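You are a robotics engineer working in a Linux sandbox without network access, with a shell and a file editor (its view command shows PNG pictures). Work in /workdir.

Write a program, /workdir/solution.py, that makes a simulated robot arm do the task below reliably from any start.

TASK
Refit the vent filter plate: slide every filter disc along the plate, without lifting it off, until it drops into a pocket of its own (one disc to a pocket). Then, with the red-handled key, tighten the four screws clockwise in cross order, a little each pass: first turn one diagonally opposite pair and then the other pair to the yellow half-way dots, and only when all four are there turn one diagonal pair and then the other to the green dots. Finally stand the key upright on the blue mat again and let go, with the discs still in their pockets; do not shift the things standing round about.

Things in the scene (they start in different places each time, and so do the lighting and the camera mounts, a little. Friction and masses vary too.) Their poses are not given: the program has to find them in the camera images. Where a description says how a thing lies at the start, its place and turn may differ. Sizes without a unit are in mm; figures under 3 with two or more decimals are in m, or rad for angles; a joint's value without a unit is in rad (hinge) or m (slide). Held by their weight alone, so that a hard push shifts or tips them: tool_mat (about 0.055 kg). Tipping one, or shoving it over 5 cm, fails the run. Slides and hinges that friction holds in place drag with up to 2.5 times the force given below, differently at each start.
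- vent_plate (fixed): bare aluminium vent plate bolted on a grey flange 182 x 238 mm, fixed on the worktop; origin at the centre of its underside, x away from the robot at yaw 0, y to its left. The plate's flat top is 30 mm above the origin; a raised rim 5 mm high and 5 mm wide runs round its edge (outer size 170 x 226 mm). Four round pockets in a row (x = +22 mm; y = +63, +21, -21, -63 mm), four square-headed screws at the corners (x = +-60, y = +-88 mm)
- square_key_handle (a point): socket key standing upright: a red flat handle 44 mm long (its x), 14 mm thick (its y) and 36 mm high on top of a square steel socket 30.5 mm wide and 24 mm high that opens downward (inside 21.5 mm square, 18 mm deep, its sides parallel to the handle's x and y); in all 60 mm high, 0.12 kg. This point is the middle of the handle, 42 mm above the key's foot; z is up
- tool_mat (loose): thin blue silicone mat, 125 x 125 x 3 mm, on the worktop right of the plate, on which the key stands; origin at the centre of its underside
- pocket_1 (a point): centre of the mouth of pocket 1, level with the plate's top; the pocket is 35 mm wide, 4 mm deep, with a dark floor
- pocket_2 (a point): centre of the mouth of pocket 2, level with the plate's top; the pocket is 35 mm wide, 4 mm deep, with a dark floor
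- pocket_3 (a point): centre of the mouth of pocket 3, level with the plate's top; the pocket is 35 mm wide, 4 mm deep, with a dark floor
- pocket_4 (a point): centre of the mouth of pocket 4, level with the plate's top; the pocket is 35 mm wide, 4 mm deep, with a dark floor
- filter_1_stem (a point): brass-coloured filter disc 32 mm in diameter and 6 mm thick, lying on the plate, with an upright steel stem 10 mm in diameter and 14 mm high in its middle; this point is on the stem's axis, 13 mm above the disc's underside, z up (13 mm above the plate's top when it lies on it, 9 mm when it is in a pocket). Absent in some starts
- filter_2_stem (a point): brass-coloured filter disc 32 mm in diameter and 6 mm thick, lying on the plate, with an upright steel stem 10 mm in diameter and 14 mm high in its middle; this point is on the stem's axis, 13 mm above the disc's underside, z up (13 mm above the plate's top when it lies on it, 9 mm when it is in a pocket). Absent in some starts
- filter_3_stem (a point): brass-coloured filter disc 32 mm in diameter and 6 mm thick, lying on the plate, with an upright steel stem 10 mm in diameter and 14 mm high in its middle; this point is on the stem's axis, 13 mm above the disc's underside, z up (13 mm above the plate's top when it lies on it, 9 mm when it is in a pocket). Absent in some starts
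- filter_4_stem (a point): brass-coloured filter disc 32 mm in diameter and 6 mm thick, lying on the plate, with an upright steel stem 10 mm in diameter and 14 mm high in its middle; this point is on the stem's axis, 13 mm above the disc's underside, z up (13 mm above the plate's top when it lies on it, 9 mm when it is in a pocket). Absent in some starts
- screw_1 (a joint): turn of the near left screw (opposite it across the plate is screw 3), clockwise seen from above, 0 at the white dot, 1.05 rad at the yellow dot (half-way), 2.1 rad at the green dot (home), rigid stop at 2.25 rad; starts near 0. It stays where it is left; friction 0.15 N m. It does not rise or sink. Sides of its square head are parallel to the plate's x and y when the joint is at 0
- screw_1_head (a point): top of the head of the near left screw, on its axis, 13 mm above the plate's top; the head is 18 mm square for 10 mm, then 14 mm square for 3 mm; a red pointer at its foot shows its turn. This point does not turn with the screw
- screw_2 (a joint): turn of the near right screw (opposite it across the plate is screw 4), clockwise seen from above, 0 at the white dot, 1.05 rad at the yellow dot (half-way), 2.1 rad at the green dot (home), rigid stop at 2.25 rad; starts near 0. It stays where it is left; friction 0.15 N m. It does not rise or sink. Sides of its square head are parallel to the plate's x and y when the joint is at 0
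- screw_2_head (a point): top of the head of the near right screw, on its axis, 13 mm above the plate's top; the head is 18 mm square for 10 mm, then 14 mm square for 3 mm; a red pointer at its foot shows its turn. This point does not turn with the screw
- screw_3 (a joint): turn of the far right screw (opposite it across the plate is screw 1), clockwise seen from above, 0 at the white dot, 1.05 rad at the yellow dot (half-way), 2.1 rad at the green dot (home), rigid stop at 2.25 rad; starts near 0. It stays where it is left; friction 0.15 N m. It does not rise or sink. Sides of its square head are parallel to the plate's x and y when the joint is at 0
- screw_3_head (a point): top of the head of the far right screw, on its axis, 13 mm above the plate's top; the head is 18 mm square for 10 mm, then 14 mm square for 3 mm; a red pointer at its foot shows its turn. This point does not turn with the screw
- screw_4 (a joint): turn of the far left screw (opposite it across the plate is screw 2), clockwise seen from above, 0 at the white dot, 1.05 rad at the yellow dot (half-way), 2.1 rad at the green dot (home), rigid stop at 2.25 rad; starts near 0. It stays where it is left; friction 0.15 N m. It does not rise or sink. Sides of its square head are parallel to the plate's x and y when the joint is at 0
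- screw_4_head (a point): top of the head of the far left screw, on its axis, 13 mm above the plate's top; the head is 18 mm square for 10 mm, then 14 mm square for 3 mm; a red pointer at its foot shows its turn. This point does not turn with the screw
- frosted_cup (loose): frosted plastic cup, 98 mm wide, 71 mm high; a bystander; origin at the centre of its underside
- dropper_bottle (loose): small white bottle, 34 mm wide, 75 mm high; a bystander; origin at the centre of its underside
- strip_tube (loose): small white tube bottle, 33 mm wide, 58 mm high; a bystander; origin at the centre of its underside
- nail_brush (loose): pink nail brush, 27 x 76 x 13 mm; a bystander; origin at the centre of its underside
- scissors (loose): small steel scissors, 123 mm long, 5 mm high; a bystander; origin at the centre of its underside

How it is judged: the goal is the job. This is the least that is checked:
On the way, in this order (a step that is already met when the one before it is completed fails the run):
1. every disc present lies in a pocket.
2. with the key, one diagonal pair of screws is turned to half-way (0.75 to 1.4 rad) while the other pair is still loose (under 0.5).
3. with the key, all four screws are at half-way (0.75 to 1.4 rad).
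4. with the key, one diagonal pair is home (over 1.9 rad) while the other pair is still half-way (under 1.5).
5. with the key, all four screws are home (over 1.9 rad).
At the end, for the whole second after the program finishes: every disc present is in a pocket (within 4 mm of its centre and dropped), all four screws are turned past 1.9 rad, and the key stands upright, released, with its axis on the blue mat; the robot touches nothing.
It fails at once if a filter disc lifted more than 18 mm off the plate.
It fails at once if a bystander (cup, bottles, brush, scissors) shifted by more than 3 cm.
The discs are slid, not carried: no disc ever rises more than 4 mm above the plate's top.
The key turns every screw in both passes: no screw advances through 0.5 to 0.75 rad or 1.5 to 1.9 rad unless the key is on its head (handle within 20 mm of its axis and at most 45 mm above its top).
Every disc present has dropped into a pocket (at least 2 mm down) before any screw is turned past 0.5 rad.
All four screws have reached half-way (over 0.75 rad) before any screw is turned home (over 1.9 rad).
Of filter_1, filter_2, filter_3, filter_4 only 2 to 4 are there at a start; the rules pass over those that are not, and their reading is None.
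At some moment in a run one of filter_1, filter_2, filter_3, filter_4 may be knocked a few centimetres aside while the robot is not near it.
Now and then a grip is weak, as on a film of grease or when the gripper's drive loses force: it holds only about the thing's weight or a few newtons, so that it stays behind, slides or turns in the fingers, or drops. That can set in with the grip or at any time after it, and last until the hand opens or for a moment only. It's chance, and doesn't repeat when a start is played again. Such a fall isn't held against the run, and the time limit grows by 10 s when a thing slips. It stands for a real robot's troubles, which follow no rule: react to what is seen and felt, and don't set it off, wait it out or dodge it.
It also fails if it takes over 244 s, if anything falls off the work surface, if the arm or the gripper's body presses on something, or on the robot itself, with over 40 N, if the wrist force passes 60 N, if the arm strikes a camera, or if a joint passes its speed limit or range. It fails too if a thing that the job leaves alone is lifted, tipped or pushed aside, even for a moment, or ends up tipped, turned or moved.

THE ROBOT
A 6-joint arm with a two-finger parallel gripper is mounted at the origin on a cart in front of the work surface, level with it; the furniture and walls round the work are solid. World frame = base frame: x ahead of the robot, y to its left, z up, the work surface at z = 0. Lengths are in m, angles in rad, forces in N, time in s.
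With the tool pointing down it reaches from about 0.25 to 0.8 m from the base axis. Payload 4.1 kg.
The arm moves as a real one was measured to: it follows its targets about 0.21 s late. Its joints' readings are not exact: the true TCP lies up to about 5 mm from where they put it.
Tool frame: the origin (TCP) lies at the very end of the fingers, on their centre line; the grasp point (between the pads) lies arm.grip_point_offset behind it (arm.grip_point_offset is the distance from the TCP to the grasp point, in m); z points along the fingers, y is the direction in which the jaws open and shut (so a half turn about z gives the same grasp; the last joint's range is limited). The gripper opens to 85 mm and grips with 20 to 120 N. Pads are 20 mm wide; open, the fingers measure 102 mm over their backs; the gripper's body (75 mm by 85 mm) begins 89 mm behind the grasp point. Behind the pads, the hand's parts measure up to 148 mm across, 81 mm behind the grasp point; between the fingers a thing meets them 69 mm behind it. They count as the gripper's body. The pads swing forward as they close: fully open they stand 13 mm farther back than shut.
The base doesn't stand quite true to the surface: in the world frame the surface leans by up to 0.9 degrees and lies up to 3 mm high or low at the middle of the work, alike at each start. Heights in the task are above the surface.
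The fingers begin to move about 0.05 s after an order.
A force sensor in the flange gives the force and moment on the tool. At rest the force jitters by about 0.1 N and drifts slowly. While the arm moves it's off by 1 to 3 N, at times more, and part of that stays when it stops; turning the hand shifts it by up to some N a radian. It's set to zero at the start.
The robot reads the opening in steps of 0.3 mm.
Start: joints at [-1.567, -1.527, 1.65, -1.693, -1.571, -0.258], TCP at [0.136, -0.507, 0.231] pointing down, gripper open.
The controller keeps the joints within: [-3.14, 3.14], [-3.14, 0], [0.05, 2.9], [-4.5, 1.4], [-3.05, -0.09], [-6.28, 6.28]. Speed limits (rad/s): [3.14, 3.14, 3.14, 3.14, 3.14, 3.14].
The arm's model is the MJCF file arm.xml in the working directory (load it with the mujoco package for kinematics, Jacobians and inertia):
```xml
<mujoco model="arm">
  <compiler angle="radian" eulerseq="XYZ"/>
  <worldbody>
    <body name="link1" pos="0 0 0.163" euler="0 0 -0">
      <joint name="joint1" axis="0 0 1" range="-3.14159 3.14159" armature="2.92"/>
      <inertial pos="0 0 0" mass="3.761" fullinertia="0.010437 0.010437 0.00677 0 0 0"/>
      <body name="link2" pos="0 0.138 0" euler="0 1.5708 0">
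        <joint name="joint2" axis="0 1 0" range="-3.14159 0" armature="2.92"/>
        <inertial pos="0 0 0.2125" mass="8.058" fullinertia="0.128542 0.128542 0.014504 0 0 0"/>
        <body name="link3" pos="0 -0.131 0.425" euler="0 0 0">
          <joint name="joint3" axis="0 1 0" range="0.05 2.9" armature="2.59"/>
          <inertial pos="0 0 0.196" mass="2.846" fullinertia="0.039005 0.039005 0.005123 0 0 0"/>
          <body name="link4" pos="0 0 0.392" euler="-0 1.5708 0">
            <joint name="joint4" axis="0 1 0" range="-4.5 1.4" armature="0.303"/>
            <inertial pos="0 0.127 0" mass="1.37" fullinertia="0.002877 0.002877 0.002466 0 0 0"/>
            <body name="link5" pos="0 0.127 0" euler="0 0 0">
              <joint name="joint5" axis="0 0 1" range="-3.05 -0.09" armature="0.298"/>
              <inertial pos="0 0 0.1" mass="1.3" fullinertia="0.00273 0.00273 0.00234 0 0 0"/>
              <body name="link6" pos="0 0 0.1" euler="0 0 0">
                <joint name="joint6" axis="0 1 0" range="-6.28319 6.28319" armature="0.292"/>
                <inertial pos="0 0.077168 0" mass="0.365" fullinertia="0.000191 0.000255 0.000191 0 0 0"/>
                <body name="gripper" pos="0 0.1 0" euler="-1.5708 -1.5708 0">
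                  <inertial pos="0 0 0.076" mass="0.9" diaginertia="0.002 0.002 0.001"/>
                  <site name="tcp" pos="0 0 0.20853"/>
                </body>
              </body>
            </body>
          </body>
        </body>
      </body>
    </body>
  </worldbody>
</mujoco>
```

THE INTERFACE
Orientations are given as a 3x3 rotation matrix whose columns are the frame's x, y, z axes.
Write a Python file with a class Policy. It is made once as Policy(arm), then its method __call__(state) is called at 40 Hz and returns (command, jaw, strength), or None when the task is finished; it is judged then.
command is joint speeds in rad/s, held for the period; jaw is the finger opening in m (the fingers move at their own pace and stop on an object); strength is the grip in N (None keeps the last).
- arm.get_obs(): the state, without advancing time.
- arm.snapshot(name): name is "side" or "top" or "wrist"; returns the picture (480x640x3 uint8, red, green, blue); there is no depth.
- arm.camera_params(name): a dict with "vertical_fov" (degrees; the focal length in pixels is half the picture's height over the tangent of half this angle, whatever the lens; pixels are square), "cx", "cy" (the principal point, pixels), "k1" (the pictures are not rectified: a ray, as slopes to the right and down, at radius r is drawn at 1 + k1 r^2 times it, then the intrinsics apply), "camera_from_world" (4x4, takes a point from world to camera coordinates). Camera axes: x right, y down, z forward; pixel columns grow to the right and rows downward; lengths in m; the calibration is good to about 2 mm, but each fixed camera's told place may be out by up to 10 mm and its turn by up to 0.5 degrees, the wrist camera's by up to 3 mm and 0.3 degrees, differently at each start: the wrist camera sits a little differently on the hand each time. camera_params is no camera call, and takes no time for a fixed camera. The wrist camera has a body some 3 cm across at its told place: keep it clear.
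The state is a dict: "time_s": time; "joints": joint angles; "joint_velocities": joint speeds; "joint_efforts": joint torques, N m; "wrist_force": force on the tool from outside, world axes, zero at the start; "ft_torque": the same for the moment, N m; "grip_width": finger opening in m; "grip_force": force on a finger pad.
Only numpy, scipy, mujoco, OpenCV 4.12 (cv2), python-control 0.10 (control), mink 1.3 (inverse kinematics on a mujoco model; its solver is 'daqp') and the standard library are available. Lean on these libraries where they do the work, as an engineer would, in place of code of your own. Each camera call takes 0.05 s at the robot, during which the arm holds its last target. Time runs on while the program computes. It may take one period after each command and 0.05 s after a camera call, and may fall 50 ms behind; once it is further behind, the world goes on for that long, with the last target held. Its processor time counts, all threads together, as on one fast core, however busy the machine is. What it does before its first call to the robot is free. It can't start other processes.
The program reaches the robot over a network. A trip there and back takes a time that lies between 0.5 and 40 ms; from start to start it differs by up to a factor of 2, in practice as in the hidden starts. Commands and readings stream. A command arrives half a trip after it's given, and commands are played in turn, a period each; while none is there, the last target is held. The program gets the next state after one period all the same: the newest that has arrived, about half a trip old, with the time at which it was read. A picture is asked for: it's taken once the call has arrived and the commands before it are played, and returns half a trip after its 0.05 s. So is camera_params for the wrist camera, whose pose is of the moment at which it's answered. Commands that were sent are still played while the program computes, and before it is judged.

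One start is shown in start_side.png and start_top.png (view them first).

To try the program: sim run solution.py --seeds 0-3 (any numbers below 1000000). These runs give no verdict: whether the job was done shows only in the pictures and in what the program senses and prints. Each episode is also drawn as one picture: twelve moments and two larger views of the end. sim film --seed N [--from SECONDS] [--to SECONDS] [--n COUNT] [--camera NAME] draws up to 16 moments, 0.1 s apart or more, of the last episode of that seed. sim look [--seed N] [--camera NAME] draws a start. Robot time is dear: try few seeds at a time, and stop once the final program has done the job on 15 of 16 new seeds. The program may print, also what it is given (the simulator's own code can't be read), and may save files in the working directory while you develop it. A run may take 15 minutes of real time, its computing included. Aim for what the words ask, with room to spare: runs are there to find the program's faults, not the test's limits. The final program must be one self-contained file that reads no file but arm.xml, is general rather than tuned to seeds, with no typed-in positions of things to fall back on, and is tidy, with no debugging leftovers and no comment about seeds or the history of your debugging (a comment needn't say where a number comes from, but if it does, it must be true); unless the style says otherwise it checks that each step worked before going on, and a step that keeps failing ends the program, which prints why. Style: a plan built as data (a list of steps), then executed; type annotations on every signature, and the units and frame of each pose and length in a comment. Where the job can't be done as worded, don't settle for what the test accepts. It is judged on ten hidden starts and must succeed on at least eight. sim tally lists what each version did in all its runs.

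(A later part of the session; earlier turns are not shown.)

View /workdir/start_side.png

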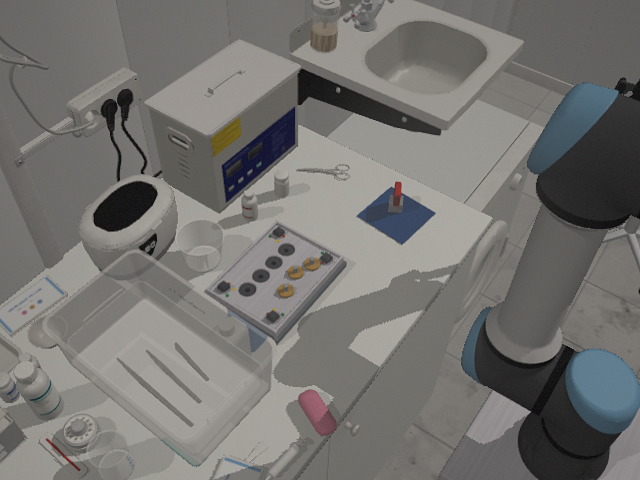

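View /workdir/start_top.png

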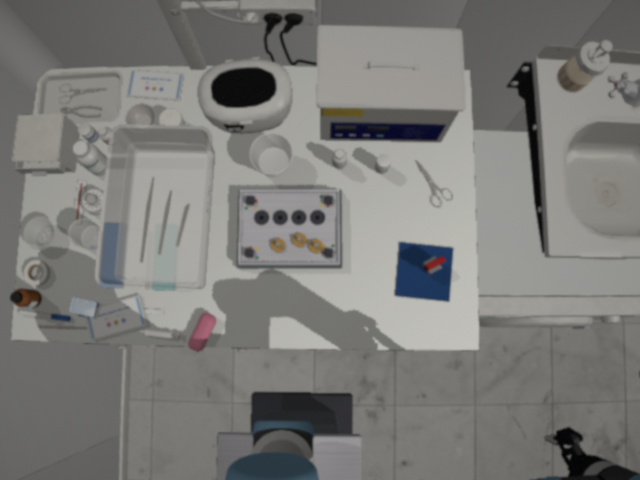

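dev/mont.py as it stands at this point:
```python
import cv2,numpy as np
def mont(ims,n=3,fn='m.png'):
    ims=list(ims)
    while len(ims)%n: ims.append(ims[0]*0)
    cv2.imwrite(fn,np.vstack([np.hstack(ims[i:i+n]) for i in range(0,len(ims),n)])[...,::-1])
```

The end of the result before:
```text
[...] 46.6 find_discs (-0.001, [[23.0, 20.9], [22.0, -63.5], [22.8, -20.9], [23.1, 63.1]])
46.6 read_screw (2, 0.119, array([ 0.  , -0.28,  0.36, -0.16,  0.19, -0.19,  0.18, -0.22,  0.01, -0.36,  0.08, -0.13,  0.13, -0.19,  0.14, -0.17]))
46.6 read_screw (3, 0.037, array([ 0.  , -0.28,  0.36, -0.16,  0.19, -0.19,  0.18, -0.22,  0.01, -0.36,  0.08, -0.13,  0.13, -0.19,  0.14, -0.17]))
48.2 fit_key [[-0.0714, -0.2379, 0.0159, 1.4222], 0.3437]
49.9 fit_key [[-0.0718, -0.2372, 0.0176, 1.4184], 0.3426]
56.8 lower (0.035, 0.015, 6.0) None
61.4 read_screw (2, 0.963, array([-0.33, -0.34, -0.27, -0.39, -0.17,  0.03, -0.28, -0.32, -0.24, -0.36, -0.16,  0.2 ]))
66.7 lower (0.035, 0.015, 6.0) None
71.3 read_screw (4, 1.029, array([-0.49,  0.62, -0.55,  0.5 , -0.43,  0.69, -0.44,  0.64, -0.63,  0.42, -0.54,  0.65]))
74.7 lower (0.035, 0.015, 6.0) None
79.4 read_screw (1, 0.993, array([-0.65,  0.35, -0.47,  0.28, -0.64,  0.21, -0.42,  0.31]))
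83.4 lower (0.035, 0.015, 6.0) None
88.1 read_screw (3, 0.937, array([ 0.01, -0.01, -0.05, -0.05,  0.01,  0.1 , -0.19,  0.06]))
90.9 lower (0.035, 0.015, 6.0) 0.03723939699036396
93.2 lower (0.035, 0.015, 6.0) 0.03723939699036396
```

```bash
cd /workdir; cat > dev/tr.py <<'E'
import pickle,sys,numpy as np
np.set_printoptions(precision=2,suppress=True,linewidth=200)
V,L=pickle.load(open(f'data/{sys.argv[1]}.pkl','rb'))
for l in [l for l in L if float(sys.argv[2])<=l['time_s']<=float(sys.argv[3])][::int(sys.argv[4])]:
    print('%.2f'%l['time_s'],l['tag'][-26:],l['x'][:3]*1e3,(l['p']-l['x'])[:3]*1e3,'%.3f'%l['p'][3],l['F'].round(1),l['ft_torque'],'%.1f %.0f'%(l['grip_width']*1e3,l['grip_force']))
E
cat > dev/vw.py <<'E'
import pickle,sys
from mont import *
V,L=pickle.load(open(f'data/{sys.argv[1]}.pkl','rb'))
mont([cv2.putText(v['v'][0].copy(),'%.1f %s'%(v['t'],v['f']),(5,20),0,.6,(255,0,255),2) for v in V if float(sys.argv[2])<=v['t']<=float(sys.argv[3])][:9])
E
python dev/tr.py r33803 14.2 14.8 1; python dev/tr.py r33803 51.8 53.5 4;python dev/tr.py r33803 83 86.8 3; python dev/tr.py r33803 90.7 91.2 1; python dev/vw.py r33803 49 80
```

View /workdir/m.png

```text
14.20 touch_plate/lower/lower [56.   40.   -0.25] [0.   0.   1.37] -0.000 [-0.9 -2.2  0.2] [-0.14  0.09  0.08] 0.0 0
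14.22 touch_plate/lower/lower [56.  40.  -0.4] [0.   0.   1.37] -0.000 [-1.  -2.   0.5] [-0.13  0.09  0.09] 0.0 0
14.25 touch_plate/lower/lower [56.   40.   -0.55] [ 0.01 -0.    1.37] -0.000 [-0.7 -2.3  0.3] [-0.13  0.08  0.08] 0.0 0
14.28 touch_plate/lower/lower [56.  40.  -0.7] [0.   0.01 1.37] 0.000 [-0.8 -2.3  0.2] [-0.13  0.08  0.07] 0.0 0
14.30 touch_plate/lower/lower [56.   40.   -0.85] [0.   0.   1.37] -0.000 [-0.9 -2.2  0.2] [-0.14  0.08  0.08] 0.0 0
14.32 touch_plate/lower/lower [56. 40. -1.] [0.01 0.   1.37] -0.000 [-0.9 -2.3  0.2] [-0.14  0.08  0.09] 0.0 0
14.35 touch_plate/lower/lower [56.   40.   -1.15] [0.01 0.   1.38] -0.000 [-1.  -2.1 -0.1] [-0.14  0.09  0.08] 0.0 0
14.38 touch_plate/lower/lower [56.  40.  -1.3] [0.   0.   1.37] -0.000 [-1.  -2.2  0.1] [-0.14  0.08  0.09] 0.0 0
14.40 touch_plate/lower/lower [56.   40.   -1.45] [ 0.   -0.    1.37] -0.000 [-0.8 -2.2  0.5] [-0.14  0.08  0.09] 0.0 0
14.43 touch_plate/lower/lower [56.  40.  -1.6] [-0.    0.01  1.37] -0.000 [-0.9 -2.2  0.6] [-0.14  0.1   0.08] 0.0 0
14.45 touch_plate/rise/move [56.   40.    0.08] [ 0.02  0.   -0.38] -0.000 [-4.2 -2.4  5.7] [-0.08  0.96  0.09] 0.0 3
14.47 touch_plate/rise/move [56.   40.    1.21] [ 0.03  0.01 -1.54] 0.000 [-5.2 -2.6  8.2] [-0.07  1.34  0.1 ] 0.0 4
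14.50 touch_plate/rise/move [56.   40.    3.04] [ 0.04  0.01 -3.37] 0.000 [-6.3 -2.6 10.1] [-0.07  1.68  0.11] 0.0 5
14.53 touch_plate/rise/move [56.   40.    5.46] [ 0.04  0.01 -5.78] 0.000 [-5.7 -2.6  8.6] [-0.08  1.51  0.1 ] 0.0 4
14.55 touch_plate/rise/move [56.   40.    8.36] [ 0.01  0.01 -8.62] 0.000 [-3.4 -2.4  3.8] [-0.14  0.77  0.09] 0.0 2
14.57 touch_plate/rise/move [56.   40.   11.58] [ -0.02   0.01 -11.74] 0.000 [-0.9 -2.2 -0.2] [-0.14  0.07  0.09] 0.0 0
14.60 touch_plate/rise/move [56.   40.   14.98] [ -0.06   0.01 -14.84] 0.000 [-1.1 -2.2 -0.7] [-0.15  0.08  0.08] 0.0 0
14.62 touch_plate/rise/move [56.   40.   18.36] [ -0.12  -0.01 -17.61] -0.000 [-0.8 -2.  -0.6] [-0.12  0.08  0.08] 0.0 0
14.65 touch_plate/rise/move [56.   40.   21.57] [ -0.16  -0.01 -19.85] -0.000 [-0.7 -2.  -0.6] [-0.16  0.08  0.09] 0.0 0
14.68 touch_plate/rise/move [56.   40.   24.44] [ -0.17  -0.03 -21.39] -0.000 [-1.1 -2.4 -0.7] [-0.16  0.1   0.1 ] 0.0 0
14.70 touch_plate/rise/move [56.   40.   26.82] [ -0.17  -0.03 -22.1 ] -0.000 [-1.  -2.3 -0.8] [-0.17  0.08  0.1 ] 0.0 0
14.72 touch_plate/rise/move [56.   40.   28.59] [ -0.14  -0.04 -21.9 ] -0.000 [-0.8 -1.7 -0.1] [-0.15  0.09  0.09] 0.0 0
14.75 touch_plate/rise/move [56.   40.   29.67] [ -0.1   -0.05 -20.77] -0.000 [-1.  -2.  -0.4] [-0.16  0.08  0.08] 0.0 0
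14.78 touch_plate/rise/move [56. 40. 30.] [ -0.05  -0.04 -18.73] -0.000 [-1.1 -2.4 -0.3] [-0.16  0.1   0.1 ] 0.0 0
14.80 touch_plate/rise/move [56. 40. 30.] [  0.01  -0.03 -16.29] -0.000 [-1.1 -2.6 -0.3] [-0.15  0.08  0.09] 0.0 0
51.82 take_key/settle [ -71.79 -237.19    5.  ] [-0.03  0.02  1.2 ] 1.418 [ 0.6 -4.1 -0.1] [-0.28  0.01  0.15] 45.1 0
51.92 take_key/settle [ -71.79 -237.19    5.  ] [-0.02  0.01  0.47] 1.418 [ 0.6 -4.   0.3] [-0.28  0.01  0.15] 45.1 0
52.02 take_key/set_jaw/hold [ -71.79 -237.19    5.  ] [-0.01  0.01  0.19] 1.418 [ 0.7 -4.   0.2] [-0.28  0.01  0.16] 45.1 0
52.12 take_key/set_jaw/hold [ -71.79 -237.19    5.  ] [-0.    0.    0.08] 1.418 [ 0.5 -4.1  0.3] [-0.28  0.01  0.16] 31.5 0
52.22 take_key/set_jaw/hold [ -71.79 -237.19    5.  ] [ 0.   -0.    0.03] 1.418 [ 0.6 -4.2  0.4] [-0.28  0.02  0.15] 16.6 0
52.32 take_key/set_jaw/hold [ -71.79 -237.19    5.  ] [ 0.28 -0.15  0.39] 1.418 [ 0.3 -3.9  5.4] [-0.19  0.12  0.17] 9.5 82
52.42 take_key/rise/move [ -71.79 -237.19    5.38] [ 0.28 -0.16  0.01] 1.418 [ 0.3 -4.   5.7] [-0.18  0.14  0.16] 9.5 82
52.58 take_key/rise/move [ -71.79 -237.19   14.03] [ 0.23 -0.13 -8.6 ] 1.418 [ 1.5 -4.8  1.1] [-0.39 -0.19  0.16] 9.5 82
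52.67 take_key/rise/move [ -71.79 -237.19   30.24] [ -0.23   0.11 -22.91] 1.418 [ 0.9 -4.3 -2.6] [-0.28 -0.    0.17] 9.5 81
52.77 take_key/rise/move [ -71.79 -237.19   46.34] [ -0.22   0.08 -31.1 ] 1.418 [ 0.5 -4.1 -1.6] [-0.29 -0.02  0.17] 9.5 81
52.88 take_key/rise/move [ -71.79 -237.19   54.7 ] [  0.03  -0.04 -26.74] 1.418 [ 1.4 -3.7 -1.6] [-0.28 -0.03  0.17] 9.5 81
52.98 take_key/rise/move [ -71.79 -237.19   55.  ] [  0.27  -0.15 -14.26] 1.418 [ 0.6 -4.2 -1.7] [-0.28 -0.04  0.17] 9.5 81
53.08 take_key/rise/move [ -71.79 -237.19   55.  ] [ 0.26 -0.14 -6.21] 1.418 [ 0.8 -4.3 -0.5] [-0.27 -0.02  0.16] 9.5 81
53.17 tighten/look/move [ -71.63 -235.23   55.  ] [-0.04 -2.02 -2.58] 1.418 [ 0.8 -4.3 -1.4] [-0.27 -0.03  0.16] 9.5 81
53.27 tighten/look/move [ -70.96 -226.72   55.  ] [ -0.77 -10.03  -1.08] 1.414 [ 0.9 -4.8 -1.3] [-0.34 -0.    0.18] 9.5 81
53.38 tighten/look/move [ -69.82 -212.23   55.  ] [ -1.72 -21.43  -0.5 ] 1.380 [ 0.8 -5.3 -0.6] [-0.39 -0.    0.18] 9.5 81
53.48 tighten/look/move [ -68.31 -193.11   55.  ] [ -2.58 -32.79  -0.27] 1.300 [-0.  -5.5 -1.2] [-0.39  0.03  0.18] 9.5 81
83.01 tighten/lower/lower [ 60.   -88.    35.25] [-0.08  0.03  3.28] -0.037 [-1.5 -2.4 -0.8] [-0.13  0.11  0.09] 9.5 81
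83.08 tighten/lower/lower [ 60. -88.  35.] [-0.08  0.02  2.41] -0.037 [-1.3 -2.2 -0.6] [-0.11  0.11  0.09] 9.5 81
83.16 tighten/lower/lower [ 60. -88.  35.] [-0.1   0.02  1.36] -0.037 [-1.4 -2.1 -0.9] [-0.11  0.09  0.09] 9.5 81
83.23 tighten/lower/lower [ 60. -88.  35.] [-0.11  0.03  0.65] -0.037 [-1.  -2.  -0.5] [-0.12  0.09  0.08] 9.5 81
83.31 tighten/lower/lower [ 60. -88.  35.] [-0.11  0.02  0.27] -0.037 [-1.1 -1.9 -0.7] [-0.12  0.09  0.09] 9.5 81
83.38 tighten/lower/lower [ 60. -88.  35.] [-0.1   0.02  0.07] -0.037 [-1.4 -2.1 -0.8] [-0.12  0.12  0.1 ] 9.5 81
83.46 tighten/twist/hold [ 60. -88.  35.] [-0.09  0.03 -0.03] -0.037 [-1.3 -2.1 -0.8] [-0.12  0.11  0.09] 9.5 81
83.53 tighten/twist [ 60. -88.  35.] [-0.09  0.02 -0.08] -0.037 [-1.5 -2.  -0.7] [-0.12  0.1   0.1 ] 9.5 81
83.61 tighten/twist [ 60. -88.  35.] [-0.09  0.02 -0.11] -0.037 [-1.3 -2.3 -0.7] [-0.11  0.11  0.09] 9.5 81
83.68 tighten/twist [ 60. -88.  35.] [-0.09  0.02 -0.12] -0.038 [-1.3 -2.1 -0.9] [-0.12  0.1   0.09] 9.5 81
83.76 tighten/twist [ 60. -88.  35.] [-0.09  0.02 -0.13] -0.043 [-1.3 -2.1 -0.9] [-0.12  0.11  0.08] 9.5 81
83.83 tighten/twist [ 60. -88.  35.] [-0.09  0.02 -0.13] -0.052 [-0.8 -2.  -1. ] [-0.12  0.08  0.08] 9.5 81
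83.91 tighten/twist [ 60. -88.  35.] [-0.09  0.02 -0.13] -0.067 [-1.1 -1.9 -0.8] [-0.12  0.09  0.09] 9.5 81
83.98 tighten/twist [ 60. -88.  35.] [-0.09  0.02 -0.13] -0.088 [-1.2 -1.8 -0.4] [-0.12  0.1   0.09] 9.5 81
84.06 tighten/twist [ 60. -88.  35.] [-0.09  0.02 -0.13] -0.115 [-1.4 -2.4 -1. ] [-0.11  0.09  0.09] 9.5 81
84.13 tighten/twist [ 60. -88.  35.] [-0.09  0.02 -0.13] -0.147 [-1.2 -2.2 -1.2] [-0.11  0.09  0.08] 9.5 81
84.21 tighten/twist [ 60. -88.  35.] [-0.09  0.02 -0.13] -0.185 [-0.8 -1.8 -1.1] [-0.11  0.09  0.07] 9.5 81
84.28 tighten/twist [ 60. -88.  35.] [-0.09  0.02 -0.13] -0.228 [-1.2 -2.  -1.3] [-0.07  0.09  0.08] 9.5 81
84.36 tighten/twist [ 60. -88.  35.] [-0.1   0.14 -0.15] -0.276 [-1.4 -0.1 -0.7] [0.38 0.12 0.08] 9.5 81
84.43 tighten/twist [ 60. -88.  35.] [-0.11  0.22 -0.15] -0.327 [-1.8 -0.9 -0.8] [0.31 0.12 0.3 ] 9.5 81
84.51 tighten/twist [ 60. -88.  35.] [-0.12  0.22 -0.15] -0.382 [-0.8 -0.5 -0.6] [0.3  0.09 0.36] 9.5 81
84.58 tighten/twist [ 60. -88.  35.] [-0.12  0.22 -0.15] -0.440 [-1.  -0.1 -0.3] [0.32 0.1  0.37] 9.5 81
84.66 tighten/twist [ 60. -88.  35.] [-0.12  0.25 -0.16] -0.500 [-1.9 -0.2 -0.3] [0.4  0.16 0.45] 9.5 82
84.73 tighten/twist [ 60. -88.  35.] [-0.13  0.29 -0.15] -0.562 [-2.   0.6 -0.2] [0.49 0.21 0.51] 9.5 82
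84.81 tighten/twist [ 60. -88.  35.] [-0.15  0.32 -0.15] -0.625 [-1.5  0.6 -0.2] [0.55 0.27 0.54] 9.5 82
84.88 tighten/twist [ 60. -88.  35.] [-0.17  0.33 -0.14] -0.688 [-1.6  0.6 -0. ] [0.61 0.36 0.53] 9.5 82
84.96 tighten/twist [ 60. -88.  35.] [-0.18  0.35 -0.14] -0.751 [-1.8  1.   0.4] [0.61 0.39 0.51] 9.5 82
85.03 tighten/twist [ 60. -88.  35.] [-0.19  0.35 -0.15] -0.813 [-1.8  1.3  0.3] [0.61 0.38 0.45] 9.5 82
85.11 tighten/twist [ 60. -88.  35.] [-0.18  0.34 -0.14] -0.873 [-1.8  0.6  0.4] [0.61 0.35 0.42] 9.5 82
85.18 tighten/twist [ 60. -88.  35.] [-0.18  0.32 -0.15] -0.931 [-1.2  0.9  0.1] [0.56 0.3  0.35] 9.5 82
85.26 tighten/twist [ 60. -88.  35.] [-0.18  0.29 -0.15] -0.986 [-1.5  1.  -0.2] [0.49 0.29 0.32] 9.5 82
85.33 tighten/twist [ 60. -88.  35.] [-0.17  0.26 -0.15] -1.037 [-1.   0.7 -0.5] [0.42 0.22 0.31] 9.5 81
85.41 tighten/twist [ 60. -88.  35.] [-0.15  0.24 -0.15] -1.084 [-0.5  0.8 -0.2] [0.39 0.19 0.3 ] 9.5 81
85.48 tighten/twist [ 60. -88.  35.] [-0.15  0.22 -0.15] -1.126 [-0.8  0.5 -0.4] [0.36 0.18 0.31] 9.5 81
85.56 tighten/twist [ 60. -88.  35.] [-0.14  0.21 -0.15] -1.163 [-0.7  0.9 -0.5] [0.37 0.15 0.31] 9.5 81
85.63 tighten/twist [ 60. -88.  35.] [-0.14  0.21 -0.15] -1.195 [-0.9  0.7 -0.6] [0.37 0.15 0.32] 9.5 81
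85.71 tighten/twist [ 60. -88.  35.] [-0.15  0.22 -0.15] -1.220 [-0.5  1.  -1. ] [0.35 0.15 0.29] 9.5 81
85.78 tighten/twist [ 60. -88.  35.] [-0.15  0.22 -0.15] -1.240 [-0.4  1.  -0.2] [0.38 0.14 0.3 ] 9.5 81
85.86 tighten/twist [ 60. -88.  35.] [-0.15  0.22 -0.15] -1.253 [-0.4  0.7 -0.7] [0.36 0.14 0.28] 9.5 81
85.93 tighten/twist [ 60. -88.  35.] [-0.15  0.22 -0.15] -1.261 [-0.3  0.7 -0.6] [0.36 0.16 0.29] 9.5 81
86.01 tighten/twist [ 60. -88.  35.] [-0.15  0.22 -0.15] -1.265 [-0.2  0.7 -0.6] [0.36 0.15 0.29] 9.5 81
86.08 tighten/twist [ 60. -88.  35.] [-0.15  0.22 -0.15] -1.268 [-0.3  0.8 -0.5] [0.36 0.16 0.29] 9.5 81
86.16 tighten/move [ 60. -88.  35.] [-0.15  0.22 -0.15] -1.269 [-0.3  0.6 -0.3] [0.35 0.15 0.29] 9.5 81
86.23 tighten/move [ 60. -88.  35.] [-0.15  0.22 -0.15] -1.267 [ 0.1  0.9 -0.5] [0.37 0.12 0.22] 9.5 81
86.31 tighten/move [ 60. -88.  35.] [-0.15  0.21 -0.17] -1.250 [-0.1  1.3 -1.1] [0.36 0.07 0.12] 9.5 81
86.38 tighten/move [ 60. -88.  35.] [-0.14  0.2  -0.18] -1.211 [-0.1  1.3 -0.6] [0.34 0.04 0.03] 9.5 81
86.46 tighten/move [ 60. -88.  35.] [-0.12  0.17 -0.17] -1.160 [ 0.   0.8 -1.2] [ 0.23  0.09 -0.02] 9.5 81
86.53 tighten/move [ 60. -88.  35.] [-0.21  0.21 -0.21] -1.115 [-1.5  1.  -1.6] [ 0.51  0.36 -0.03] 9.5 81
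86.61 tighten/move [ 60. -88.  35.] [-0.29  0.29 -0.26] -1.085 [-2.   1.7 -1.1] [ 0.67  0.5  -0.03] 9.5 81
86.68 tighten/rise/move [ 60.   -88.    38.27] [-0.33  0.34 -3.57] -1.068 [-2.2  1.6 -1. ] [ 0.73  0.56 -0.04] 9.5 81
86.76 tighten/rise/move [ 60.   -88.    45.95] [ -0.42   0.38 -11.03] -1.059 [-1.5  1.7 -2.3] [ 0.74  0.42 -0.01] 9.5 81
90.72 tighten/lower/lower [ 60. -88.  36.] [-0.08  0.02  3.29] -0.937 [-0.3 -0.5 -0.8] [-0.03  0.01  0.01] 9.5 81
90.74 tighten/lower/lower [ 60.   -88.    35.62] [-0.08  0.02  3.28] -0.937 [-0.4 -0.1 -1. ] [-0.03  0.02  0.01] 9.5 81
90.77 tighten/lower/lower [ 60.   -88.    35.25] [-0.08  0.03  3.28] -0.937 [-0.1  0.  -0.9] [-0.03  0.02  0.01] 9.5 81
90.79 tighten/lower/lower [ 60. -88.  35.] [-0.08  0.02  3.16] -0.937 [-0.2 -0.2 -0.8] [-0.02  0.02  0.01] 9.5 81
90.82 tighten/lower/lower [ 60. -88.  35.] [-0.08  0.02  2.78] -0.937 [-0.4 -0.4 -1.3] [-0.02  0.01  0.  ] 9.5 81
90.84 tighten/lower/lower [ 60. -88.  35.] [-0.07  0.02  2.43] -0.937 [-1.5  0.4  3.4] [ 0.12  0.33 -0.  ] 9.5 82
90.87 tighten/rise/move [ 60.   -88.    37.62] [ 0.04  0.01 -0.38] -0.937 [-2.   0.2  6.6] [ 0.13  0.45 -0.  ] 9.5 82
90.89 tighten/rise/move [ 60.   -88.    38.74] [ 0.17 -0.01 -1.63] -0.937 [-2.2  0.4  8.7] [ 0.15  0.56 -0.  ] 9.5 82
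90.92 tighten/rise/move [ 60.   -88.    40.49] [ 0.29 -0.03 -3.48] -0.937 [-2.6  0.4 10.7] [0.17 0.64 0.01] 9.5 83
90.94 tighten/rise/move [ 60.   -88.    42.73] [ 0.36 -0.04 -5.72] -0.937 [-2.2  0.2  9.8] [0.11 0.54 0.01] 9.5 83
90.97 tighten/rise/move [ 60.   -88.    45.26] [ 0.37 -0.04 -8.16] -0.937 [-1.  -0.1  6.5] [0.   0.16 0.02] 9.5 82
90.99 tighten/rise/move [ 60.   -88.    47.86] [  0.31  -0.04 -10.6 ] -0.937 [ 0.3 -0.3  2.3] [-0.15 -0.24  0.02] 9.5 82
91.02 tighten/rise/move [ 60.   -88.    50.31] [  0.19  -0.04 -12.75] -0.937 [-0.4 -0.6 -1.1] [-0.07 -0.03  0.01] 9.5 81
91.04 tighten/rise/move [ 60.   -88.    52.41] [ -0.02  -0.01 -14.37] -0.937 [-0.4 -0.4 -2.1] [-0.03  0.04 -0.  ] 9.5 81
91.07 tighten/rise/move [ 60.   -88.    53.96] [ -0.16   0.02 -15.11] -0.937 [-0.4 -0.6 -2.1] [-0.04  0.05  0.01] 9.5 81
91.09 tighten/rise/move [ 60.   -88.    54.83] [ -0.21   0.02 -14.83] -0.937 [-0.4 -0.1 -1.9] [-0.03  0.04  0.02] 9.5 81
91.12 tighten/rise/move [ 60. -88.  55.] [ -0.2    0.01 -13.57] -0.937 [-0.7 -0.6 -1.9] [-0.04  0.04  0.01] 9.5 81
91.14 tighten/rise/move [ 60. -88.  55.] [ -0.17  -0.   -11.97] -0.937 [-0.7 -0.7 -1.4] [-0.05  0.04  0.02] 9.5 81
91.17 tighten/rise/move [ 60. -88.  55.] [ -0.11  -0.01 -10.29] -0.937 [-0.7 -0.5 -1.3] [-0.05  0.04  0.01] 9.5 81
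91.19 tighten/rise/move [ 60. -88.  55.] [-0.06 -0.03 -8.67] -0.937 [-0.8 -0.7 -1.5] [-0.07  0.05  0.01] 9.5 81
```

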